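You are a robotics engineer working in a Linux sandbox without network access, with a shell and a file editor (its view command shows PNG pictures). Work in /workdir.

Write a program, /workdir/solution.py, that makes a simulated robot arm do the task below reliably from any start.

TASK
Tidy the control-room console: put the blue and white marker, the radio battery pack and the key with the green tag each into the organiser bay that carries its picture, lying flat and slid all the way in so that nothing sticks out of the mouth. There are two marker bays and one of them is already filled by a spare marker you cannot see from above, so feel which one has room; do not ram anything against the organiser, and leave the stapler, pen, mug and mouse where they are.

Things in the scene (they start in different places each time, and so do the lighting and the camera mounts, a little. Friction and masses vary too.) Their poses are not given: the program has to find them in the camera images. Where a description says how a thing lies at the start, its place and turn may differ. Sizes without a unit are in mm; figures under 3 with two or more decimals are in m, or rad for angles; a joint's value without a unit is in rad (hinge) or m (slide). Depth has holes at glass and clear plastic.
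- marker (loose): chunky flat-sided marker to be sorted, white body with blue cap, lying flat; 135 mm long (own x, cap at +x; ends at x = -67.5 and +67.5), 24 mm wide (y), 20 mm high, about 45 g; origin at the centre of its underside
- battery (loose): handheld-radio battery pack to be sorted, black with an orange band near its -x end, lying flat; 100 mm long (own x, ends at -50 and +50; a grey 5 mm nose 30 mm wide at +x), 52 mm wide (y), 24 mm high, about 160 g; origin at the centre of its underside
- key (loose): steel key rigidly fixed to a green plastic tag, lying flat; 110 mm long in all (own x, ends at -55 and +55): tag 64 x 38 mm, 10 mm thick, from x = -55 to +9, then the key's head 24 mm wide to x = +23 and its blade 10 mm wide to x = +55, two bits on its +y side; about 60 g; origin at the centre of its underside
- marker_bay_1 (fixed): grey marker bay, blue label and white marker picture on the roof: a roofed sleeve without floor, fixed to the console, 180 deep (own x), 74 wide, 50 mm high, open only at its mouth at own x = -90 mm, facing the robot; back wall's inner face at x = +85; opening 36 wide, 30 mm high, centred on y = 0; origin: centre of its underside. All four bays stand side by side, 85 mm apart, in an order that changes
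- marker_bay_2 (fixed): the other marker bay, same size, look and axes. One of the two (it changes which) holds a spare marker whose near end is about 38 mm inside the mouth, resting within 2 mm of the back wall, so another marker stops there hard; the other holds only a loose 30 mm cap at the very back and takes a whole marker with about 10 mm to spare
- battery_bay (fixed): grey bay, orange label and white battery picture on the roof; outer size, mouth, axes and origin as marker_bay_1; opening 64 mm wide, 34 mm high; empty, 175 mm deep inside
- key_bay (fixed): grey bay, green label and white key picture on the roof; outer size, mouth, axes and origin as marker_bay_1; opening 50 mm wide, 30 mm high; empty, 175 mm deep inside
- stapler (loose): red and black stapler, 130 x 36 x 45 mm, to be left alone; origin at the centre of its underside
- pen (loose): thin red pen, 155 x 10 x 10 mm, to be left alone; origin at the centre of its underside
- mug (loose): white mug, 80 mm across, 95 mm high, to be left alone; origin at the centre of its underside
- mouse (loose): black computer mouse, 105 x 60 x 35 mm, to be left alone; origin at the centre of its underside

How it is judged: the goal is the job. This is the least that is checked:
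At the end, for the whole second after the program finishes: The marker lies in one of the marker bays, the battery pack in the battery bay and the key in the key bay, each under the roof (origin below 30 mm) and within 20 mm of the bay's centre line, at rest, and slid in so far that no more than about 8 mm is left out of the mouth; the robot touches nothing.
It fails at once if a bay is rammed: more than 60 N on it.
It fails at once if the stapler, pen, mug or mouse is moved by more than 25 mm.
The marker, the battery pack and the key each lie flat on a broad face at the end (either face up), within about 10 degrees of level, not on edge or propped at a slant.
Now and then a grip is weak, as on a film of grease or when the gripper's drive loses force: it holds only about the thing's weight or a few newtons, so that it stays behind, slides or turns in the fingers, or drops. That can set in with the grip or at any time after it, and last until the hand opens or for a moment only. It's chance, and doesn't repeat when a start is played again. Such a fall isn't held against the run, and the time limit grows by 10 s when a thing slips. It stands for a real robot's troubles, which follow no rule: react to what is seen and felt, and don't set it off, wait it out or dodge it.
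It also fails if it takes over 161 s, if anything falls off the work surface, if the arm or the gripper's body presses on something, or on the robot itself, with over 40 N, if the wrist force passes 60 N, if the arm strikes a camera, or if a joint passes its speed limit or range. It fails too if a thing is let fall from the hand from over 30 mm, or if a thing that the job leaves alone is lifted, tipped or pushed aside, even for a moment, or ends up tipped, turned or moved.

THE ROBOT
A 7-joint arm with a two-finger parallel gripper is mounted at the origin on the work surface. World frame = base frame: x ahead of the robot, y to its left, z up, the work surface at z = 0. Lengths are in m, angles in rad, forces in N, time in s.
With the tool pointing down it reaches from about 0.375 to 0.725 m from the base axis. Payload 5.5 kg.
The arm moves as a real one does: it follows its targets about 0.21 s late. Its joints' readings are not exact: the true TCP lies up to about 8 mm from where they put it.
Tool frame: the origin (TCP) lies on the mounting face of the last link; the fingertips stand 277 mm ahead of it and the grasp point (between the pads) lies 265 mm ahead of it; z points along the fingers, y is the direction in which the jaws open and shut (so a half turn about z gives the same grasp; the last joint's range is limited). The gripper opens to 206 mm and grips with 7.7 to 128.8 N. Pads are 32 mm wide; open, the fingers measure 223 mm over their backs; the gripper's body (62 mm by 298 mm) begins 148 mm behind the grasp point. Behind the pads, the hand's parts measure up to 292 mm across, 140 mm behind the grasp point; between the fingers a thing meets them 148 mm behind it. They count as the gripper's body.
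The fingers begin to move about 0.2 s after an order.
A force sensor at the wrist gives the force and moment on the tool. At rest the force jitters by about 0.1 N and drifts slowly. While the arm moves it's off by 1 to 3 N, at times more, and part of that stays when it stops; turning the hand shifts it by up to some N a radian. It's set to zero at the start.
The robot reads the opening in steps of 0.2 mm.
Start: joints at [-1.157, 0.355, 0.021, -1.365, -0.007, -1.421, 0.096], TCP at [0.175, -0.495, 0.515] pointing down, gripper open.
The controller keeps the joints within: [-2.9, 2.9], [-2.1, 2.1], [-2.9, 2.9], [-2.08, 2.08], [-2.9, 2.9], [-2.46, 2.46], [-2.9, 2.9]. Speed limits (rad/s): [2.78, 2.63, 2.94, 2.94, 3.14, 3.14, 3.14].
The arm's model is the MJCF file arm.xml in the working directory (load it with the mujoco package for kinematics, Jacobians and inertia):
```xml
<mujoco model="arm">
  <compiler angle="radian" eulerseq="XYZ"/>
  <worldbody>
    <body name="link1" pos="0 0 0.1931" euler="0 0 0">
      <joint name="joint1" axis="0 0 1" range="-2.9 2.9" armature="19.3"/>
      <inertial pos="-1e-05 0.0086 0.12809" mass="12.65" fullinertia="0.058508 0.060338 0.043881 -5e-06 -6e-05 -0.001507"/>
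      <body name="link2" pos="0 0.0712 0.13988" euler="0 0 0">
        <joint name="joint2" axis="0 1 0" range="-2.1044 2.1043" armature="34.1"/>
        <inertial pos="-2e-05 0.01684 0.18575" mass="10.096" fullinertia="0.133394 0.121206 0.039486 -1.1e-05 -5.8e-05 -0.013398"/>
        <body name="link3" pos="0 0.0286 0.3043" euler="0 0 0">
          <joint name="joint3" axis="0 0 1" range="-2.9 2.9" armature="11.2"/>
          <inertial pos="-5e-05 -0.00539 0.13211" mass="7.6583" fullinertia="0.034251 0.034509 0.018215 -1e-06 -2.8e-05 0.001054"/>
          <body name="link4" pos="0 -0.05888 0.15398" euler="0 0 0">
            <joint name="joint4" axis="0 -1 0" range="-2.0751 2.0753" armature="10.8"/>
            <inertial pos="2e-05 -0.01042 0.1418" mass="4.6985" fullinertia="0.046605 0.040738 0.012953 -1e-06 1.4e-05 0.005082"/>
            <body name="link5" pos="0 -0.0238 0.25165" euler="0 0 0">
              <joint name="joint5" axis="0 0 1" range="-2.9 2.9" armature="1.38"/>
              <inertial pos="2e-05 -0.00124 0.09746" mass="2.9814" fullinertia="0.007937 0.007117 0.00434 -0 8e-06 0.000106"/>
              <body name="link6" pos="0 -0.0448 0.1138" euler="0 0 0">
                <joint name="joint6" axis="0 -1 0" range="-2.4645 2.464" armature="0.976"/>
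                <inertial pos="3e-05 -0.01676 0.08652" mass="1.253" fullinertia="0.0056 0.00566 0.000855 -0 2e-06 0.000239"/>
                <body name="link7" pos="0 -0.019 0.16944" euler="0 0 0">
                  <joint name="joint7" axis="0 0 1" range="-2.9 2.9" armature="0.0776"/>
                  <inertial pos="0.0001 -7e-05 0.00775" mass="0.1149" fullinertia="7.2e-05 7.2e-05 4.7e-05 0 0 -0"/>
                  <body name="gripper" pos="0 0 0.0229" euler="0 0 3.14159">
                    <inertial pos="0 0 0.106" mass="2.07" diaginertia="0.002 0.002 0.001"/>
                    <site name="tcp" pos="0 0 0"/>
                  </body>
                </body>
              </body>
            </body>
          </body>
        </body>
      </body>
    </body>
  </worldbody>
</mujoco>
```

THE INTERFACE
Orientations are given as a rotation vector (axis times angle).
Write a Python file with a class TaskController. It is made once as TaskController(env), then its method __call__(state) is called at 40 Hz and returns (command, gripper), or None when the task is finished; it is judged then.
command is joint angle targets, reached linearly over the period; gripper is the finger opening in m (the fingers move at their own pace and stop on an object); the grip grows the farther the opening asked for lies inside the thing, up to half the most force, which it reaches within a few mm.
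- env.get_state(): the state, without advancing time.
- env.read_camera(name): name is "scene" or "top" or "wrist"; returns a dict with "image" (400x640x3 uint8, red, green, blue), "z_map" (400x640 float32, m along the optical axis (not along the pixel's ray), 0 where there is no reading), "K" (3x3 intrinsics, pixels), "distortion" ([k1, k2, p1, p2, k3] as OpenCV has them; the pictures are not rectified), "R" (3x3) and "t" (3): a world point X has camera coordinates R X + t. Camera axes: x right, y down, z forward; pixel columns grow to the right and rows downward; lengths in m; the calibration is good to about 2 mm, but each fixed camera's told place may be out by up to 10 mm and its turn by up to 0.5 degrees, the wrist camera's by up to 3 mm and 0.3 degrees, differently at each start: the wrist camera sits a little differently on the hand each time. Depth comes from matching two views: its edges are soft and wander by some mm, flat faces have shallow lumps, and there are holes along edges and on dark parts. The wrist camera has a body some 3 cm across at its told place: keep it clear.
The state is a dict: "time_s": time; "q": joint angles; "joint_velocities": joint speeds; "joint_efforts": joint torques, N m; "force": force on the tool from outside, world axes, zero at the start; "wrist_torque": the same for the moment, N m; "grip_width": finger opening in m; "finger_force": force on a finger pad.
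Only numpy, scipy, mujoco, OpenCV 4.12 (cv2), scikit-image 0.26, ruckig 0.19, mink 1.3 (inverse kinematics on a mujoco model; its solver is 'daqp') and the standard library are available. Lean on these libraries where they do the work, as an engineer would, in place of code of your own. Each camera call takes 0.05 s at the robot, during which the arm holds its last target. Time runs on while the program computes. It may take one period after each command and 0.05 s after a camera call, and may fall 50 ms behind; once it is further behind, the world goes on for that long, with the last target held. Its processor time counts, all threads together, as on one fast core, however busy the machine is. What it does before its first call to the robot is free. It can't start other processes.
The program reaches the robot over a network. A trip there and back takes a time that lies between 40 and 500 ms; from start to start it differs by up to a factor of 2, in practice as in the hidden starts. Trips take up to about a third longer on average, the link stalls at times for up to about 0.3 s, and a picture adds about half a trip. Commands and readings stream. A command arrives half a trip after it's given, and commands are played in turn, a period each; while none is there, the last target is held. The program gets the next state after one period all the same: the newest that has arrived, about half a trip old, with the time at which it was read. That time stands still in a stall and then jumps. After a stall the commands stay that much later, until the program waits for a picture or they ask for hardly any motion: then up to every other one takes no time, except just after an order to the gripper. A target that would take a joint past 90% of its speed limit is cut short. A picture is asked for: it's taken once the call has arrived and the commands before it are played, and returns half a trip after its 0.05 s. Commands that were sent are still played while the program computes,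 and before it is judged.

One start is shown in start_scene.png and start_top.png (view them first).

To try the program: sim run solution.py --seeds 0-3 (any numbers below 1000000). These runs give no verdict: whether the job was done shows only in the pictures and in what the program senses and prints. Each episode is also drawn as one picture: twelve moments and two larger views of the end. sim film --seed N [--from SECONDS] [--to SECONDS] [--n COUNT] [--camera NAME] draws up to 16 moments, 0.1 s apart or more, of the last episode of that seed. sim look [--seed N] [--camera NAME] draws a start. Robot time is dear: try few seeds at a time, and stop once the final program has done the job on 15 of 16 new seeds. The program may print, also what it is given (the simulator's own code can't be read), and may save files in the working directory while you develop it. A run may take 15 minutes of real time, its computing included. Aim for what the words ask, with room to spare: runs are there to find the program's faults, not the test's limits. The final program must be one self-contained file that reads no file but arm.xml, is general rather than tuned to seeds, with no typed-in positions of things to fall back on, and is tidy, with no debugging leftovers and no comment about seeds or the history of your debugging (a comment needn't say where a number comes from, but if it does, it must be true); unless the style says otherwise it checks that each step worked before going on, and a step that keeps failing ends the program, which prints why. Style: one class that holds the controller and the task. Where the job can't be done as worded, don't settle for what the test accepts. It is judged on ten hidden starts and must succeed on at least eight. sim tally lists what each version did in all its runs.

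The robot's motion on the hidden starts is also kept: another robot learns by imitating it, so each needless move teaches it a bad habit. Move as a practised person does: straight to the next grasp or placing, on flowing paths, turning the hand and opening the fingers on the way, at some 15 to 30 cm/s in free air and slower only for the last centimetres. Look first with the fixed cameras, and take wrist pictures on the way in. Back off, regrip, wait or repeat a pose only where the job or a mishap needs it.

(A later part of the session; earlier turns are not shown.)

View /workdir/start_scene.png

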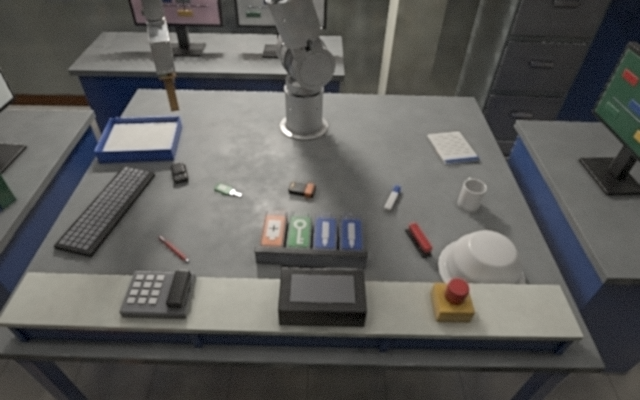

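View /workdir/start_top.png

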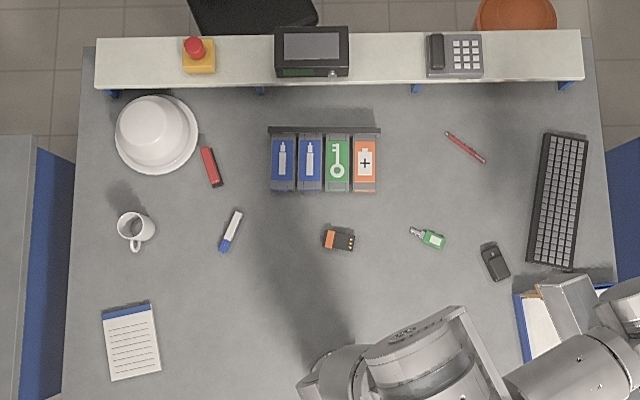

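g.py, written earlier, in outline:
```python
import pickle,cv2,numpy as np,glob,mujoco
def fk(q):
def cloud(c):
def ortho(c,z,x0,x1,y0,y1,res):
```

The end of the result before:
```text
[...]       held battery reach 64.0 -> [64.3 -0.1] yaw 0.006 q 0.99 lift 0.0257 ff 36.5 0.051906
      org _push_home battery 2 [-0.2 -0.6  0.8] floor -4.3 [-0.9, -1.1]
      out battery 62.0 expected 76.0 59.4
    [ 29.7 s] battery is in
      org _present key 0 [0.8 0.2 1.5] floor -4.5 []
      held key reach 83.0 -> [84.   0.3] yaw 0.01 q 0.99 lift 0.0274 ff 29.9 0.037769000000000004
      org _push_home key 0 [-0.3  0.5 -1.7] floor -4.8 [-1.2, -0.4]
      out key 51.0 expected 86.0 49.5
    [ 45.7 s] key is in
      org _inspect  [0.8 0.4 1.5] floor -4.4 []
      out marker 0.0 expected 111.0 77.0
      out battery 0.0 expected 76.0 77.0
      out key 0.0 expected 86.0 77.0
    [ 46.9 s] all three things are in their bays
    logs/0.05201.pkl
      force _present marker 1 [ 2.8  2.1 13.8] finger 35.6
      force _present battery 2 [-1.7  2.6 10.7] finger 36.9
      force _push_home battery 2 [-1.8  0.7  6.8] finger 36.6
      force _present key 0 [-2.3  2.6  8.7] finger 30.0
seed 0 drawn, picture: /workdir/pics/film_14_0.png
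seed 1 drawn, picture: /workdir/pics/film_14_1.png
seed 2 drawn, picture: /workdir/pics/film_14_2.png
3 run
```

```bash
cd /workdir; cat > tr.py <<'E'
import sys,pickle
from g import *
log,pics,*_=pickle.load(open(sys.argv[1],'rb'));a,b,k=float(sys.argv[2]),float(sys.argv[3]),int(sys.argv[4])
for st,pose,o,tag,fl in [l for l in log if a<=l[0]['time_s']<=b][::k]:
    p,R=fk(st['q']);tip=p+.277*R[:,2]
    print('%.2f %-20s cmd %6.1f %6.1f %5.1f  act %6.1f %6.1f %5.1f  F %5.1f %5.1f %5.1f  o %.1f w %.1f ff %.1f'%(st['time_s'],tag,*(pose[:3]-[0,0,fl])*1e3,*(tip-[0,0,fl])*1e3,*st['force'],o*1e3,st['grip_width']*1e3,st['finger_force']))
E
cat > pv.py <<'E'
import sys,pickle,cv2,numpy as np
log,pics,*_=pickle.load(open(sys.argv[1],'rb'))
idx=[int(x) for x in sys.argv[2:]] or range(2,len(pics))
ims=[]
for i in idx:
    im=pics[i][2]['image'][...,::-1].copy();cv2.putText(im,f'{i} {pics[i][1]}',(5,390),0,.7,(0,255,255),2);ims.append(im)
while len(ims)%3: ims.append(ims[0]*0)
cv2.imwrite('m.png',np.vstack([np.hstack(ims[i:i+3]) for i in range(0,len(ims),3)]))
E
python tr.py logs/0.06274.pkl 33.5 38 2; python tr.py logs/0.05201.pkl 5 17.5 3; python pv.py logs/0.06274.pkl
```

View /workdir/m.png

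```text
33.52 _pick key            cmd  464.9  -62.1  72.3  act  494.1   99.5  39.9  F  -2.5  -0.1   0.2  o 56.0 w 10.1 ff 0.0
33.57 _pick key            cmd  463.5  -75.9  72.9  act  491.6   98.9  46.1  F  -1.7   0.1   0.5  o 56.0 w 20.0 ff 0.0
33.62 _pick key            cmd  462.2  -89.6  73.5  act  489.4   97.4  51.6  F  -1.4   1.4   0.5  o 56.0 w 31.6 ff 0.0
33.74 _pick key            cmd  460.8 -103.4  74.1  act  484.3   86.8  61.0  F  -1.4   0.6   0.2  o 56.0 w 53.6 ff 0.0
33.79 _pick key            cmd  459.4 -117.2  74.7  act  482.2   79.5  62.9  F  -0.9   0.2   1.1  o 56.0 w 55.1 ff 0.0
33.84 _pick key            cmd  458.1 -130.9  75.3  act  480.1   70.4  64.1  F  -0.9   0.6   0.5  o 56.0 w 55.7 ff 0.0
33.89 _pick key            cmd  456.7 -144.7  75.9  act  478.1   59.8  65.0  F  -1.6  -0.2   0.8  o 56.0 w 55.9 ff 0.0
33.94 _pick key            cmd  455.4 -158.4  76.5  act  476.4   48.1  65.7  F  -1.1   0.2   0.6  o 56.0 w 55.9 ff 0.0
33.98 _pick key            cmd  454.0 -172.2  77.1  act  474.9   37.5  66.2  F  -1.9  -0.3   0.7  o 56.0 w 55.9 ff 0.0
34.03 _pick key            cmd  452.7 -185.5  77.7  act  473.1   24.4  66.8  F  -1.9  -0.8   0.8  o 56.0 w 55.9 ff 0.0
34.08 _pick key            cmd  451.4 -197.9  78.2  act  471.5   11.0  67.4  F  -1.8  -0.8   0.8  o 56.0 w 55.9 ff 0.0
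34.13 _pick key            cmd  450.4 -208.8  78.7  act  470.1   -2.6  68.0  F  -2.1  -0.9  -0.2  o 56.0 w 55.9 ff 0.0
34.14 _pick key            cmd  449.5 -218.0  79.1  act  469.9   -4.9  68.2  F  -1.3  -0.9  -0.1  o 56.0 w 55.9 ff 0.0
34.18 _pick key            cmd  448.7 -225.4  79.4  act  468.9  -16.2  68.9  F  -2.2  -0.8  -1.0  o 56.0 w 55.9 ff 0.0
34.23 _pick key            cmd  448.2 -231.1  79.7  act  467.8  -29.9  70.1  F  -1.8  -1.0  -0.4  o 56.0 w 55.9 ff 0.0
34.28 _pick key            cmd  447.8 -235.1  79.9  act  467.0  -43.6  71.6  F  -2.2  -0.5  -0.2  o 56.0 w 55.9 ff 0.0
34.38 _pick key            cmd  447.5 -237.4  80.0  act  465.2  -71.1  74.5  F  -2.5  -0.7   0.7  o 56.0 w 55.9 ff 0.0
34.39 _pick key            cmd  447.5 -238.3  80.0  act  465.1  -73.3  74.7  F  -2.6  -0.9  -0.2  o 56.0 w 55.9 ff 0.0
34.39 _pick key            cmd  447.4 -238.5  80.0  act  465.1  -73.3  74.7  F  -2.6  -0.9  -0.2  o 56.0 w 55.9 ff 0.0
34.39 _pick key            cmd  447.4 -238.5  80.3  act  465.1  -73.3  75.0  F  -2.6  -0.9  -0.2  o 56.0 w 55.9 ff 0.0
35.44 _pick key            cmd  447.4 -238.5  79.9  act  447.1 -237.1  80.1  F  -1.8  -0.4  -0.1  o 56.0 w 55.9 ff 0.0
35.49 _pick key            cmd  447.5 -238.5  78.6  act  447.1 -237.1  80.1  F  -1.6  -0.4  -0.1  o 56.0 w 55.9 ff 0.0
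35.54 _pick key            cmd  447.6 -238.5  75.8  act  447.3 -237.2  80.3  F  -1.6  -0.4   0.1  o 56.0 w 55.9 ff 0.0
35.59 _pick key            cmd  447.8 -238.4  71.3  act  447.5 -237.4  80.4  F  -1.6  -0.5   0.1  o 56.0 w 55.9 ff 0.0
35.67 _pick key            cmd  448.1 -238.3  65.4  act  447.7 -237.7  80.4  F  -1.4  -0.4  -0.1  o 56.0 w 55.9 ff 0.0
35.73 _pick key            cmd  448.4 -238.3  58.8  act  447.7 -237.9  80.4  F  -1.4  -0.2   0.1  o 56.0 w 55.9 ff 0.0
35.77 _pick key            cmd  448.7 -238.2  52.1  act  447.6 -238.0  80.4  F  -1.5  -0.3   0.0  o 56.0 w 55.9 ff 0.0
35.83 _pick key            cmd  449.0 -238.1  45.9  act  447.5 -238.2  80.3  F  -1.8  -0.2   0.0  o 56.0 w 55.9 ff 0.0
35.88 _pick key            cmd  449.2 -238.0  40.2  act  447.4 -238.3  80.2  F  -1.9  -0.4   0.1  o 56.0 w 55.9 ff 0.0
35.93 _pick key            cmd  449.3 -238.0  35.1  act  447.4 -238.3  80.2  F  -1.9  -0.3   0.1  o 56.0 w 55.9 ff 0.0
35.97 _pick key            cmd  449.4 -238.0  30.1  act  447.4 -238.3  80.2  F  -1.7  -0.3   0.2  o 56.0 w 55.9 ff 0.0
36.02 _pick key            cmd  449.4 -238.0  25.1  act  447.4 -238.4  80.2  F  -1.8  -0.4   0.3  o 56.0 w 55.9 ff 0.0
36.07 _pick key            cmd  449.4 -238.0  20.1  act  447.4 -238.4  80.2  F  -1.6  -0.2   0.2  o 56.0 w 55.9 ff 0.0
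36.15 _pick key            cmd  449.4 -238.0  15.1  act  447.4 -238.4  80.1  F  -1.8  -0.3   0.5  o 56.0 w 55.9 ff 0.0
36.20 _pick key            cmd  449.4 -238.0  10.4  act  447.2 -238.4  79.8  F  -1.7  -0.4   0.5  o 56.0 w 55.9 ff 0.0
36.25 _pick key            cmd  449.4 -238.0   6.4  act  447.0 -238.3  79.0  F  -3.2   0.4   0.5  o 56.0 w 55.9 ff 0.0
36.29 _pick key            cmd  449.4 -238.0   3.9  act  448.1 -238.7  77.7  F  -2.4   0.0   1.1  o 56.0 w 55.9 ff 0.0
36.34 _pick key            cmd  449.4 -238.0   2.8  act  450.1 -239.6  74.8  F  -1.2  -1.1   1.6  o 56.0 w 55.9 ff 0.0
36.39 _pick key            cmd  449.4 -238.0   2.5  act  451.1 -240.0  70.2  F  -1.1  -0.4   1.1  o 56.0 w 55.9 ff 0.0
36.43 _pick key            cmd  449.4 -238.0   2.5  act  450.8 -239.8  65.3  F  -1.2  -0.6   0.7  o 37.0 w 55.9 ff 0.0
36.48 _pick key            cmd  449.4 -238.0   2.5  act  449.7 -239.4  59.9  F  -0.6  -0.5  -0.2  o 37.0 w 55.9 ff 0.0
36.52 _pick key            cmd  449.4 -238.0   2.5  act  447.7 -238.5  54.0  F  -0.8  -0.7  -1.3  o 37.0 w 55.9 ff 0.0
36.58 _pick key            cmd  449.4 -238.0   2.5  act  446.1 -237.9  49.3  F  -2.4   0.4  -0.9  o 37.0 w 55.9 ff 0.0
36.63 _pick key            cmd  449.4 -238.0   2.5  act  446.4 -238.0  45.2  F  -2.2  -0.0  -0.2  o 37.0 w 55.9 ff 0.0
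36.68 _pick key            cmd  449.4 -238.0   2.5  act  447.7 -238.5  41.9  F  -1.4  -0.4   0.0  o 37.0 w 55.9 ff 0.0
36.73 _pick key            cmd  449.4 -238.0   2.5  act  449.0 -239.1  38.4  F  -1.4  -0.2   0.3  o 37.0 w 55.9 ff 0.0
36.80 _pick key            cmd  449.4 -238.0   2.5  act  449.8 -239.4  32.8  F  -1.2  -0.4   0.5  o 37.0 w 55.9 ff 0.0
36.85 _pick key            cmd  449.4 -238.0   2.5  act  449.8 -239.4  28.0  F  -1.8  -0.5   0.6  o 37.0 w 55.9 ff 0.0
36.90 _pick key            cmd  449.4 -238.0   2.5  act  449.4 -239.3  22.9  F  -1.3  -0.2   0.0  o 37.0 w 55.9 ff 0.0
36.92 _pick key            cmd  449.4 -238.0   2.5  act  449.2 -239.2  21.2  F  -1.2   0.0  -0.2  o 37.0 w 55.9 ff 0.0
36.97 _pick key            cmd  449.4 -238.0   2.5  act  448.6 -238.9  16.2  F  -1.5  -0.1  -0.4  o 37.0 w 55.9 ff 0.0
37.02 _pick key            cmd  449.4 -238.0   2.5  act  448.1 -238.7  11.7  F  -1.0  -0.2  -0.6  o 37.0 w 55.9 ff 0.0
37.07 _pick key            cmd  449.4 -238.0   2.5  act  447.7 -238.5   8.1  F  -1.6  -0.5  -0.8  o 37.0 w 55.9 ff 0.0
37.08 _pick key            cmd  449.4 -238.0   2.5  act  447.6 -238.5   7.1  F  -1.9  -0.7  -0.5  o 37.0 w 55.9 ff 0.0
37.13 _pick key            cmd  449.4 -238.0   2.5  act  447.5 -238.3   5.0  F  -1.9  -0.5  -0.7  o 37.0 w 55.9 ff 0.0
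37.18 _pick key            cmd  449.4 -238.0   2.5  act  447.9 -238.3   3.8  F  -1.8  -0.4  -0.4  o 37.0 w 55.9 ff 0.0
37.23 _pick key            cmd  449.4 -238.0   2.5  act  448.6 -238.3   3.4  F  -1.7  -0.5  -0.1  o 37.0 w 55.7 ff 0.0
37.28 _pick key            cmd  449.4 -238.0   2.5  act  449.3 -238.3   3.4  F  -1.5  -0.6   0.0  o 37.0 w 49.0 ff 0.0
37.33 _pick key            cmd  449.4 -238.0   2.5  act  449.8 -238.3   3.3  F  -1.4  -0.3   0.2  o 37.0 w 41.4 ff 0.0
37.38 _pick key            cmd  449.4 -238.0   2.5  act  450.1 -238.3   3.3  F  -1.5  -0.6   0.2  o 37.0 w 38.4 ff 0.1
37.42 _present key 1       cmd  449.4 -238.0   2.6  act  450.2 -238.3   3.3  F  -2.0  -0.6   1.7  o 37.0 w 37.8 ff 15.9
37.47 _present key 1       cmd  449.4 -238.0   3.3  act  450.2 -238.3   3.3  F  -2.8  -2.2   8.1  o 37.0 w 37.8 ff 28.9
37.52 _present key 1       cmd  449.4 -238.0   5.3  act  450.2 -238.3   3.3  F  -3.1  -2.0  11.0  o 37.0 w 37.8 ff 29.7
37.57 _present key 1       cmd  449.4 -238.0   9.0  act  450.2 -238.3   3.3  F  -3.1  -2.1  10.9  o 37.0 w 37.8 ff 29.7
37.69 _present key 1       cmd  449.4 -238.0  14.4  act  450.2 -238.3   3.3  F  -3.1  -2.0  11.0  o 37.0 w 37.8 ff 29.7
37.73 _present key 1       cmd  449.4 -238.0  21.4  act  450.2 -238.3   3.3  F  -3.2  -2.0  11.0  o 37.0 w 37.8 ff 29.7
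37.78 _present key 1       cmd  449.4 -238.0  29.4  act  450.2 -238.3   3.3  F  -3.2  -2.0  11.0  o 37.0 w 37.8 ff 29.7
37.83 _present key 1       cmd  449.4 -238.0  37.8  act  450.2 -238.3   3.3  F  -3.1  -2.0  11.0  o 37.0 w 37.8 ff 29.7
37.88 _present key 1       cmd  449.4 -237.7  45.9  act  450.2 -238.3   3.3  F  -3.3  -2.0  11.0  o 37.0 w 37.8 ff 29.7
37.90 _present key 1       cmd  449.2 -236.6  53.2  act  450.2 -238.3   3.3  F  -3.2  -2.0  11.1  o 37.0 w 37.8 ff 29.7
37.95 _present key 1       cmd  448.7 -234.1  59.0  act  450.2 -238.3   3.3  F  -3.1  -2.0  11.1  o 37.0 w 37.8 ff 29.7
38.00 _present key 1       cmd  447.8 -229.9  63.0  act  450.2 -238.3   3.3  F  -3.1  -2.0  11.1  o 37.0 w 37.8 ff 29.7
5.01 _pick marker         cmd  437.0  -53.1  34.7  act  445.3  -55.8  83.8  F   0.0   0.3  -0.1  o 42.0 w 42.0 ff 0.0
5.09 _pick marker         cmd  437.0  -53.1  27.2  act  445.5  -55.7  83.8  F   0.1   0.4  -0.1  o 42.0 w 42.0 ff 0.0
5.17 _pick marker         cmd  437.0  -53.1  19.7  act  445.6  -55.7  83.7  F  -0.1   0.3  -0.0  o 42.0 w 42.0 ff 0.0
5.27 _pick marker         cmd  437.0  -53.1  12.5  act  446.6  -55.6  83.4  F  -0.5   0.3   0.2  o 42.0 w 42.0 ff 0.0
5.34 _pick marker         cmd  437.0  -53.1   7.2  act  449.0  -55.5  82.2  F   0.5   0.3   1.2  o 42.0 w 42.0 ff 0.0
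5.42 _pick marker         cmd  437.0  -53.1   5.2  act  449.4  -55.2  77.9  F   0.5   0.8   1.4  o 42.0 w 42.0 ff 0.0
5.47 _pick marker         cmd  437.0  -53.1   5.0  act  447.1  -54.9  72.2  F   0.7   0.1   0.8  o 42.0 w 42.0 ff 0.0
5.54 _pick marker         cmd  437.0  -53.1   5.0  act  443.0  -54.4  64.3  F  -0.8   0.4   0.4  o 23.0 w 42.0 ff 0.0
5.63 _pick marker         cmd  437.0  -53.1   5.0  act  438.1  -53.8  53.4  F  -0.9   0.6  -0.4  o 23.0 w 42.0 ff 0.0
5.71 _pick marker         cmd  437.0  -53.1   5.0  act  436.5  -53.5  45.5  F   0.0   0.2  -0.2  o 23.0 w 42.0 ff 0.0
5.79 _pick marker         cmd  437.0  -53.1   5.0  act  436.8  -53.3  37.5  F  -0.0   0.7  -0.2  o 23.0 w 42.0 ff 0.0
5.87 _pick marker         cmd  437.0  -53.1   5.0  act  437.5  -53.2  30.4  F  -0.1  -0.5   0.1  o 23.0 w 42.0 ff 0.0
5.94 _pick marker         cmd  437.0  -53.1   5.0  act  437.7  -53.3  23.2  F   0.0   0.1  -0.1  o 23.0 w 42.0 ff 0.0
6.02 _pick marker         cmd  437.0  -53.1   5.0  act  437.1  -53.2  16.2  F   0.0   0.4  -0.7  o 23.0 w 42.0 ff 0.0
6.09 _pick marker         cmd  437.0  -53.1   5.0  act  436.1  -53.2  10.6  F  -0.5   0.3  -0.8  o 23.0 w 42.0 ff 0.0
6.16 _pick marker         cmd  437.0  -53.1   5.0  act  435.6  -53.2   7.5  F  -0.2   0.5  -0.8  o 23.0 w 42.0 ff 0.0
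6.23 _pick marker         cmd  437.0  -53.1   5.0  act  436.1  -53.2   6.1  F  -0.0   0.3  -0.5  o 23.0 w 42.0 ff 0.0
6.33 _pick marker         cmd  437.0  -53.1   5.0  act  437.2  -53.2   5.9  F   0.3   0.1  -0.1  o 23.0 w 31.6 ff 0.0
6.40 _pick marker         cmd  437.0  -53.1   5.0  act  437.8  -53.3   5.9  F  -0.2   0.0  -0.1  o 23.0 w 24.7 ff 0.1
6.43 _present marker 1    cmd  437.0  -53.1   5.1  act  437.9  -53.3   5.9  F  -0.3  -0.0   2.4  o 23.0 w 23.8 ff 10.5
6.51 _present marker 1    cmd  437.0  -53.1   6.6  act  437.9  -53.2   5.8  F  -1.3   0.2  13.7  o 23.0 w 23.8 ff 35.5
6.58 _present marker 1    cmd  437.0  -53.1  11.2  act  437.9  -53.3   5.9  F  -1.2   0.1  13.6  o 23.0 w 23.8 ff 35.6
6.59 _present marker 1    cmd  437.0  -53.1  17.8  act  437.9  -53.3   5.9  F  -1.3   0.2  13.8  o 23.0 w 23.8 ff 35.6
6.67 _present marker 1    cmd  437.1  -53.4  24.3  act  437.8  -53.3   5.8  F  -1.3   0.1  13.7  o 23.0 w 23.8 ff 35.6
6.85 _present marker 1    cmd  437.5  -55.9  28.6  act  437.8  -53.3   5.8  F  -1.2   0.1  13.8  o 23.0 w 23.8 ff 35.6
6.90 _present marker 1    cmd  438.6  -61.8  29.9  act  437.9  -53.3   5.9  F  -1.3   0.2  13.7  o 23.0 w 23.8 ff 35.6
6.97 _present marker 1    cmd  440.4  -71.3  30.0  act  437.9  -53.3   5.9  F  -1.3   0.1  13.7  o 23.0 w 23.8 ff 35.6
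7.05 _present marker 1    cmd  442.7  -83.6  30.0  act  437.9  -53.2   5.8  F  -1.3   0.0  13.7  o 23.0 w 23.8 ff 35.6
7.14 _present marker 1    cmd  445.1  -96.6  30.0  act  437.9  -53.3   5.9  F  -1.2   0.2  13.8  o 23.0 w 23.8 ff 35.6
7.22 _present marker 1    cmd  447.3 -108.4  30.0  act  436.4  -53.2   6.4  F   1.2   0.6  -1.6  o 23.0 w 23.8 ff 35.5
7.30 _present marker 1    cmd  449.0 -117.1  30.0  act  432.3  -53.2  10.2  F  -1.1   0.3  -1.5  o 23.0 w 23.8 ff 35.5
7.38 _present marker 1    cmd  449.9 -122.2  30.0  act  433.0  -53.2  16.6  F  -1.1   0.5  -0.3  o 23.0 w 23.8 ff 35.5
7.45 _present marker 1    cmd  450.3 -124.0  30.0  act  436.8  -53.7  23.3  F   0.1   1.4   0.2  o 23.0 w 23.8 ff 35.5
7.53 _present marker 1    cmd  450.3 -124.2  30.0  act  440.2  -57.2  27.8  F   0.8   2.0   1.0  o 23.0 w 23.8 ff 35.5
8.28 _insert marker 1     cmd  450.5 -124.2  30.0  act  450.7 -122.7  31.2  F  -0.3   0.4  -0.6  o 23.0 w 23.8 ff 35.5
8.35 _insert marker 1     cmd  451.9 -124.4  28.0  act  450.4 -123.0  30.8  F  -0.0   0.6  -0.5  o 23.0 w 23.8 ff 35.5
8.43 _insert marker 1     cmd  455.0 -124.6  23.4  act  450.4 -123.3  30.6  F   0.2   0.4  -0.4  o 23.0 w 23.8 ff 35.5
8.49 _insert marker 1     cmd  458.9 -125.0  17.5  act  450.5 -123.6  30.6  F   0.3   0.3  -0.6  o 23.0 w 23.8 ff 35.5
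8.56 _insert marker 1     cmd  462.6 -125.3  12.3  act  450.4 -123.8  30.5  F   0.1   0.4  -0.6  o 23.0 w 23.8 ff 35.5
8.62 _insert marker 1     cmd  466.5 -125.5   9.2  act  450.4 -124.0  30.5  F   0.0   0.3  -0.5  o 23.0 w 23.8 ff 35.5
8.70 _insert marker 1     cmd  471.3 -125.5   8.5  act  450.3 -124.2  30.4  F   0.0   0.3  -0.6  o 23.0 w 23.8 ff 35.5
8.78 _insert marker 1     cmd  476.6 -125.5   8.5  act  450.2 -124.3  30.4  F  -0.0   0.4  -0.6  o 23.0 w 23.8 ff 35.5
8.86 _insert marker 1     cmd  481.8 -125.5   8.5  act  450.2 -124.3  30.3  F  -0.0   0.4  -0.3  o 23.0 w 23.8 ff 35.5
8.93 _insert marker 1     cmd  487.1 -125.5   8.5  act  450.2 -124.3  29.7  F  -0.0   0.6  -0.1  o 23.0 w 23.8 ff 35.5
9.01 _insert marker 1     cmd  492.3 -125.5   8.5  act  450.0 -124.3  27.8  F  -1.6   0.7   0.4  o 23.0 w 23.8 ff 35.5
9.04 _insert marker 1     cmd  497.6 -125.5   8.5  act  450.6 -124.4  26.3  F  -1.3   0.6   0.5  o 23.0 w 23.8 ff 35.5
9.10 _insert marker 1     cmd  502.5 -125.5   8.5  act  453.4 -124.9  23.0  F  -0.5   0.4  -0.0  o 23.0 w 23.8 ff 35.5
9.18 _insert marker 1     cmd  505.4 -125.4   8.5  act  457.3 -125.5  17.9  F   0.3   0.5  -0.9  o 23.0 w 23.8 ff 35.5
9.26 _insert marker 1     cmd  506.5 -125.4   8.5  act  460.9 -126.1  12.7  F  -0.0   0.6  -1.5  o 23.0 w 23.8 ff 35.5
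9.40 _insert marker 1     cmd  507.6 -125.4   8.5  act  470.0 -127.6   8.8  F  -0.6   0.6  -0.7  o 23.0 w 23.8 ff 35.5
9.46 _insert marker 1     cmd  508.6 -125.4   8.5  act  476.1 -128.1   8.7  F   0.8   0.1  -0.5  o 23.0 w 23.8 ff 35.5
9.53 _insert marker 1     cmd  509.7 -125.4   8.5  act  482.6 -127.9   9.0  F   0.3   0.1  -0.5  o 23.0 w 23.8 ff 35.5
9.62 _insert marker 1     cmd  510.7 -125.4   8.5  act  488.0 -127.1   9.2  F  -0.3   0.3  -0.6  o 23.0 w 23.8 ff 35.5
9.62 _insert marker 1     cmd  511.8 -125.4   8.5  act  488.0 -127.1   9.2  F  -0.3   0.3  -0.6  o 23.0 w 23.8 ff 35.5
9.78 _insert marker 1     cmd  512.8 -125.4   8.5  act  497.9 -126.0   8.9  F  -0.0   0.2  -0.7  o 23.0 w 23.8 ff 35.5
9.85 _insert marker 1     cmd  513.9 -125.4   8.5  act  502.0 -125.8   8.7  F   0.6   0.5  -0.7  o 23.0 w 23.8 ff 35.5
9.89 _insert marker 1     cmd  514.9 -125.4   8.5  act  503.7 -125.7   8.6  F   0.6   0.3  -0.9  o 23.0 w 23.8 ff 35.5
9.97 _insert marker 1     cmd  516.0 -125.4   8.5  act  505.3 -125.6   8.5  F   0.2   0.2  -0.4  o 23.0 w 23.8 ff 35.5
10.06 _insert marker 1     cmd  517.0 -125.4   8.5  act  506.0 -125.5   8.4  F  -0.2   0.4  -0.4  o 23.0 w 23.8 ff 35.5
10.13 _insert marker 1     cmd  517.9 -125.4   8.5  act  506.8 -125.5   8.4  F  -0.2   0.2  -0.6  o 23.0 w 23.8 ff 35.5
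10.19 _insert marker 1     cmd  517.9 -125.4   8.5  act  507.7 -125.5   8.5  F  -0.3   0.2  -0.6  o 23.0 w 23.8 ff 35.5
10.27 _insert marker 1     cmd  517.9 -125.4   8.5  act  509.1 -125.6   8.6  F  -0.0   0.2  -0.6  o 23.0 w 23.8 ff 35.5
10.34 _insert marker 1     cmd  517.9 -125.4   8.5  act  510.4 -125.6   8.7  F  -0.1   0.5  -0.4  o 23.0 w 23.8 ff 35.5
10.44 _insert marker 1     cmd  517.9 -125.4   8.5  act  511.9 -125.6   8.6  F   0.0   0.4  -0.6  o 23.0 w 23.8 ff 35.5
10.52 _insert marker 1     cmd  517.9 -125.4   8.5  act  512.9 -125.6   8.5  F  -0.1   0.5  -0.6  o 23.0 w 23.8 ff 35.5
10.58 _insert marker 1     cmd  517.9 -125.4   8.5  act  513.8 -125.6   8.5  F   0.0   0.3  -0.6  o 23.0 w 23.8 ff 35.5
10.66 _insert marker 1     cmd  517.9 -125.4   8.5  act  514.9 -125.5   8.5  F   0.1   0.6  -0.7  o 23.0 w 23.8 ff 35.5
10.75 _insert marker 1     cmd  517.9 -125.4   8.5  act  516.3 -125.2   8.5  F   0.1   0.6  -0.7  o 23.0 w 23.8 ff 35.5
10.82 _insert marker 1     cmd  518.1 -125.4   8.5  act  517.2 -125.1   8.5  F   0.1   0.3  -0.5  o 23.0 w 23.8 ff 35.5
10.88 _insert marker 1     cmd  519.6 -125.4   8.5  act  517.7 -125.2   8.5  F  -0.1   0.3  -0.6  o 23.0 w 23.8 ff 35.5
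10.95 _insert marker 1     cmd  523.6 -125.4   8.5  act  517.9 -125.1   8.4  F  -0.0   0.3  -0.6  o 23.0 w 23.8 ff 35.5
10.97 _insert marker 1     cmd  528.4 -125.4   8.5  act  517.9 -125.1   8.4  F  -0.1   0.4  -0.7  o 23.0 w 23.8 ff 35.5
11.04 _insert marker 1     cmd  532.3 -125.4   8.3  act  517.8 -125.1   8.4  F  -0.1   0.3  -0.6  o 23.0 w 23.8 ff 35.5
11.18 _insert marker 1     cmd  535.5 -125.4   7.6  act  517.7 -125.1   8.4  F  -0.0   0.3  -0.5  o 23.0 w 23.8 ff 35.5
11.24 _insert marker 1     cmd  538.6 -125.4   6.5  act  517.7 -125.1   8.4  F  -0.1   0.3  -0.5  o 23.0 w 23.8 ff 35.5
11.32 _insert marker 1     cmd  540.6 -125.4   5.8  act  517.8 -125.1   8.5  F  -0.3   0.3  -0.5  o 23.0 w 23.8 ff 35.5
11.38 _insert marker 1     cmd  540.9 -125.4   5.7  act  518.1 -125.2   8.6  F  -0.4   0.1  -0.6  o 23.0 w 23.8 ff 35.5
11.46 _push_home marker 1  cmd  540.9 -125.4   5.7  act  518.8 -125.2   8.6  F  -0.8   0.5  -0.5  o 36.0 w 23.8 ff 35.5
11.56 _push_home marker 1  cmd  540.9 -125.4   5.7  act  522.0 -125.1   8.6  F  -0.5   0.5  -0.5  o 36.0 w 23.8 ff 35.5
11.63 _push_home marker 1  cmd  540.5 -125.4   5.7  act  526.1 -125.2   8.6  F  -0.3   0.7  -0.7  o 36.0 w 23.8 ff 35.5
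11.72 _push_home marker 1  cmd  538.1 -125.4   5.7  act  530.8 -125.2   8.4  F   0.4   0.7  -0.1  o 36.0 w 23.8 ff 35.5
11.78 _push_home marker 1  cmd  531.9 -125.4   5.6  act  533.6 -125.2   8.0  F   0.3   0.5  -0.2  o 36.0 w 23.8 ff 35.5
11.85 _push_home marker 1  cmd  522.3 -125.4   5.5  act  536.5 -125.1   7.2  F   0.4   0.2  -0.3  o 36.0 w 23.8 ff 35.5
11.95 _push_home marker 1  cmd  511.2 -125.4   5.4  act  539.2 -125.1   6.0  F   0.4   0.4  -0.2  o 36.0 w 23.8 ff 35.5
12.03 _push_home marker 1  cmd  499.9 -125.5   5.3  act  540.0 -125.1   5.6  F   0.3   0.4  -0.7  o 36.0 w 23.8 ff 35.5
12.09 _push_home marker 1  cmd  489.1 -125.5   5.2  act  540.2 -125.0   5.5  F   0.1   0.5  -0.0  o 36.0 w 29.3 ff 0.0
12.17 _push_home marker 1  cmd  480.4 -125.5   5.1  act  540.2 -125.0   5.5  F  -0.0   0.5  -0.1  o 36.0 w 34.6 ff 0.0
12.24 _push_home marker 1  cmd  475.5 -125.5   5.0  act  540.2 -125.0   5.5  F   0.0   0.4  -0.1  o 36.0 w 35.7 ff 0.0
12.32 _push_home marker 1  cmd  473.9 -125.5   5.0  act  539.3 -124.9   5.2  F   1.7   0.1   0.3  o 36.0 w 35.9 ff 0.0
12.39 _push_home marker 1  cmd  473.8 -125.5   5.0  act  535.0 -124.3   4.2  F   1.3   0.3  -0.1  o 36.0 w 36.1 ff 0.0
12.47 _push_home marker 1  cmd  473.8 -125.5   5.0  act  527.8 -123.2   3.4  F   1.3  -0.4  -0.3  o 6.0 w 36.1 ff 0.0
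13.26 _push marker 1       cmd  473.9 -125.5   5.3  act  474.7 -125.1   5.0  F  -0.1   0.8   0.2  o 6.0 w 10.3 ff 0.0
13.37 _push marker 1       cmd  475.0 -125.5   5.3  act  474.0 -125.2   4.9  F  -0.1   0.4  -0.1  o 6.0 w 6.5 ff 0.0
13.45 _push marker 1       cmd  477.9 -125.5   5.4  act  473.9 -125.2   5.1  F  -0.2   0.3  -0.0  o 6.0 w 6.1 ff 0.0
13.53 _push marker 1       cmd  481.7 -125.4   5.6  act  474.0 -125.2   5.2  F  -0.0   0.4   0.1  o 6.0 w 6.1 ff 0.0
13.61 _push marker 1       cmd  485.4 -125.4   5.8  act  474.0 -125.3   5.2  F  -0.1   0.4  -0.1  o 6.0 w 5.9 ff 0.0
13.68 _push marker 1       cmd  489.2 -125.4   6.0  act  474.0 -125.3   5.2  F  -0.1   0.5   0.0  o 6.0 w 5.9 ff 0.0
13.74 _push marker 1       cmd  493.0 -125.3   6.2  act  474.0 -125.3   5.2  F  -0.1   0.4  -0.1  o 6.0 w 5.9 ff 0.0
13.82 _push marker 1       cmd  496.8 -125.3   6.3  act  473.9 -125.3   5.2  F  -0.0   0.4   0.0  o 6.0 w 5.9 ff 0.0
13.83 _push marker 1       cmd  500.5 -125.3   6.5  act  474.0 -125.3   5.2  F  -0.1   0.4   0.0  o 6.0 w 5.9 ff 0.0
13.90 _push marker 1       cmd  504.3 -125.2   6.7  act  474.5 -125.4   5.2  F  -0.1   0.6   0.0  o 6.0 w 5.9 ff 0.0
14.05 _push marker 1       cmd  508.1 -125.2   6.9  act  478.3 -126.3   5.5  F   0.0   0.6   0.1  o 6.0 w 5.9 ff 0.0
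14.11 _push marker 1       cmd  511.8 -125.2   7.1  act  480.4 -126.8   5.7  F   0.4  -0.0   0.2  o 6.0 w 5.9 ff 0.0
14.18 _push marker 1       cmd  515.6 -125.1   7.2  act  482.7 -126.6   5.8  F   0.0   0.3   0.0  o 6.0 w 5.9 ff 0.1
14.28 _push marker 1       cmd  519.4 -125.1   7.4  act  486.6 -125.9   5.9  F  -0.6   0.6  -0.2  o 6.0 w 5.9 ff 0.1
14.36 _push marker 1       cmd  523.2 -125.1   7.6  act  490.2 -125.7   6.1  F  -0.2   0.2  -0.1  o 6.0 w 5.9 ff 0.1
14.38 _push marker 1       cmd  526.9 -125.0   7.8  act  491.4 -125.6   6.1  F  -0.1   0.3  -0.4  o 6.0 w 5.9 ff 0.1
14.43 _push marker 1       cmd  530.7 -125.0   7.9  act  493.4 -125.5   6.2  F  -0.1   0.2  -0.1  o 6.0 w 5.9 ff 0.1
14.50 _push marker 1       cmd  534.5 -125.0   8.1  act  497.0 -125.3   6.3  F  -0.4   0.2  -0.2  o 6.0 w 5.9 ff 0.1
14.66 _push marker 1       cmd  538.1 -124.9   8.3  act  504.7 -125.1   6.6  F  -0.2   1.0   0.3  o 6.0 w 5.9 ff 0.1
14.73 _push marker 1       cmd  540.4 -124.9   8.4  act  508.4 -125.0   6.8  F  -0.2   0.6   0.2  o 6.0 w 5.9 ff 0.1
14.80 _push marker 1       cmd  541.9 -124.9   8.5  act  511.0 -125.0   6.9  F  -0.8   0.4  -0.1  o 6.0 w 5.9 ff 0.1
14.88 _push marker 1       cmd  543.4 -124.9   8.5  act  514.3 -125.0   7.1  F  -0.4   0.4  -0.2  o 6.0 w 5.9 ff 0.1
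14.93 _push marker 1       cmd  544.9 -124.9   8.6  act  517.1 -124.9   7.3  F  -0.7   0.5  -0.3  o 6.0 w 5.9 ff 0.1
14.94 _push marker 1       cmd  546.5 -124.9   8.6  act  517.5 -124.9   7.3  F  -0.6  -0.0  -0.2  o 6.0 w 5.9 ff 0.1
15.02 _push marker 1       cmd  548.0 -124.9   8.7  act  521.2 -124.9   7.4  F  -0.7   0.2   0.2  o 6.0 w 5.9 ff 0.1
15.18 _push marker 1       cmd  549.5 -124.9   8.7  act  529.1 -124.7   7.7  F  -0.6   1.0  -0.0  o 6.0 w 5.9 ff 0.1
15.26 _push marker 1       cmd  550.8 -124.9   8.8  act  532.7 -124.7   7.9  F  -0.8   0.7  -0.3  o 6.0 w 5.9 ff 0.1
15.33 _push marker 1       cmd  551.1 -124.9   8.8  act  535.8 -124.7   8.0  F  -0.4   0.8   0.2  o 6.0 w 5.9 ff 0.1
15.41 _push marker 1       cmd  551.1 -124.9   8.8  act  538.2 -124.6   8.1  F  -0.2   0.4   0.2  o 6.0 w 5.9 ff 0.1
15.47 _push marker 1       cmd  551.1 -124.9   8.8  act  540.1 -124.7   8.2  F  -0.8   0.3   0.4  o 6.0 w 5.9 ff 0.1
15.55 _push marker 1       cmd  551.1 -124.9   8.8  act  542.2 -124.7   8.5  F  -0.5   0.6   0.0  o 6.0 w 5.9 ff 0.1
15.62 _push marker 1       cmd  551.1 -124.9   8.8  act  544.3 -124.8   8.8  F  -0.3   0.4   0.1  o 6.0 w 5.9 ff 0.1
15.70 _push marker 1       cmd  551.1 -124.9   8.8  act  546.1 -124.8   9.1  F  -0.2   0.4   0.2  o 6.0 w 5.9 ff 0.1
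15.75 _push marker 1       cmd  551.1 -124.9   8.8  act  547.3 -124.8   9.3  F  -0.6   0.7   0.1  o 6.0 w 5.9 ff 0.1
15.75 _push marker 1       cmd  551.1 -124.9   8.8  act  547.3 -124.8   9.3  F  -0.6   0.7   0.1  o 6.0 w 5.9 ff 0.1
15.82 _push marker 1       cmd  551.1 -124.9   8.8  act  548.8 -124.8   9.5  F  -0.4   0.7   0.1  o 6.0 w 5.9 ff 0.1
15.96 _push marker 1       cmd  551.1 -124.9   8.8  act  550.8 -124.8   9.9  F  -0.1   0.6   0.2  o 6.0 w 5.9 ff 0.1
16.05 _push marker 1       cmd  551.1 -124.9   8.8  act  551.4 -124.8  10.0  F  -0.4   0.5   0.2  o 6.0 w 5.9 ff 0.1
16.12 _push marker 1       cmd  551.1 -124.9   8.8  act  551.6 -124.8  10.0  F  -0.4   0.5  -0.0  o 6.0 w 5.9 ff 0.1
16.22 _push marker 1       cmd  551.1 -124.9   8.8  act  551.8 -124.8  10.0  F  -0.4   0.4   0.2  o 6.0 w 5.9 ff 0.1
16.29 _push marker 1       cmd  551.1 -124.9   8.8  act  551.8 -124.8  10.1  F  -0.3   0.5   0.0  o 6.0 w 5.9 ff 0.1
16.37 _push marker 1       cmd  551.1 -124.9   8.8  act  551.8 -124.8  10.0  F  -0.4   0.4   0.2  o 6.0 w 5.9 ff 0.1
16.43 _push marker 1       cmd  551.1 -124.9   8.8  act  551.9 -124.8  10.0  F  -0.2   0.4   0.3  o 6.0 w 5.9 ff 0.1
16.50 _push marker 1       cmd  551.1 -124.9   8.8  act  551.8 -124.8   9.8  F   0.1   0.3   0.2  o 6.0 w 5.9 ff 0.0
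16.57 _pick battery        cmd  551.0 -124.9   8.9  act  551.5 -124.9   9.4  F  -0.1   0.4   0.2  o 6.0 w 5.9 ff 0.0
16.62 _pick battery        cmd  550.3 -124.9  10.0  act  551.3 -125.1   9.2  F  -0.3   0.6  -0.1  o 6.0 w 5.9 ff 0.0
16.70 _pick battery        cmd  548.1 -124.9  13.6  act  551.1 -125.2   9.0  F  -0.2   0.5   0.2  o 6.0 w 5.9 ff 0.0
16.79 _pick battery        cmd  544.0 -124.9  20.2  act  551.1 -125.1   8.9  F  -0.1   0.3  -0.1  o 6.0 w 5.9 ff 0.0
16.79 _pick battery        cmd  538.3 -124.9  29.3  act  551.1 -125.1   8.9  F  -0.1   0.3  -0.1  o 6.0 w 5.9 ff 0.0
16.98 _pick battery        cmd  531.9 -124.9  39.6  act  551.0 -125.1   8.9  F  -0.2   0.3  -0.0  o 70.0 w 5.9 ff 0.0
17.02 _pick battery        cmd  525.6 -125.5  49.5  act  551.0 -125.1   8.9  F  -0.2   0.4  -0.1  o 70.0 w 5.9 ff 0.0
17.10 _pick battery        cmd  519.7 -128.6  57.6  act  551.0 -125.1   8.9  F  -0.2   0.4   0.0  o 70.0 w 5.9 ff 0.0
17.19 _pick battery        cmd  514.7 -135.1  63.1  act  551.0 -125.1   8.9  F  -0.2   0.4   0.0  o 70.0 w 5.9 ff 0.0
17.28 _pick battery        cmd  510.3 -145.2  65.9  act  551.1 -125.1   8.9  F  -0.3   0.3   0.1  o 70.0 w 5.9 ff 0.0
17.36 _pick battery        cmd  506.0 -158.9  67.2  act  551.1 -125.1   8.9  F  -0.1   0.3   0.1  o 70.0 w 5.9 ff 0.0
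17.40 _pick battery        cmd  501.0 -176.0  68.3  act  550.0 -124.9   8.6  F   1.8   0.1   0.4  o 70.0 w 5.9 ff 0.0
17.40 _pick battery        cmd  495.4 -194.8  69.6  act  550.0 -124.9   8.6  F   1.8   0.1   0.4  o 70.0 w 5.9 ff 0.0
17.48 _pick battery        cmd  489.7 -213.9  70.8  act  543.5 -123.5   8.1  F  -0.9   0.3  -2.5  o 70.0 w 5.9 ff 0.0
```

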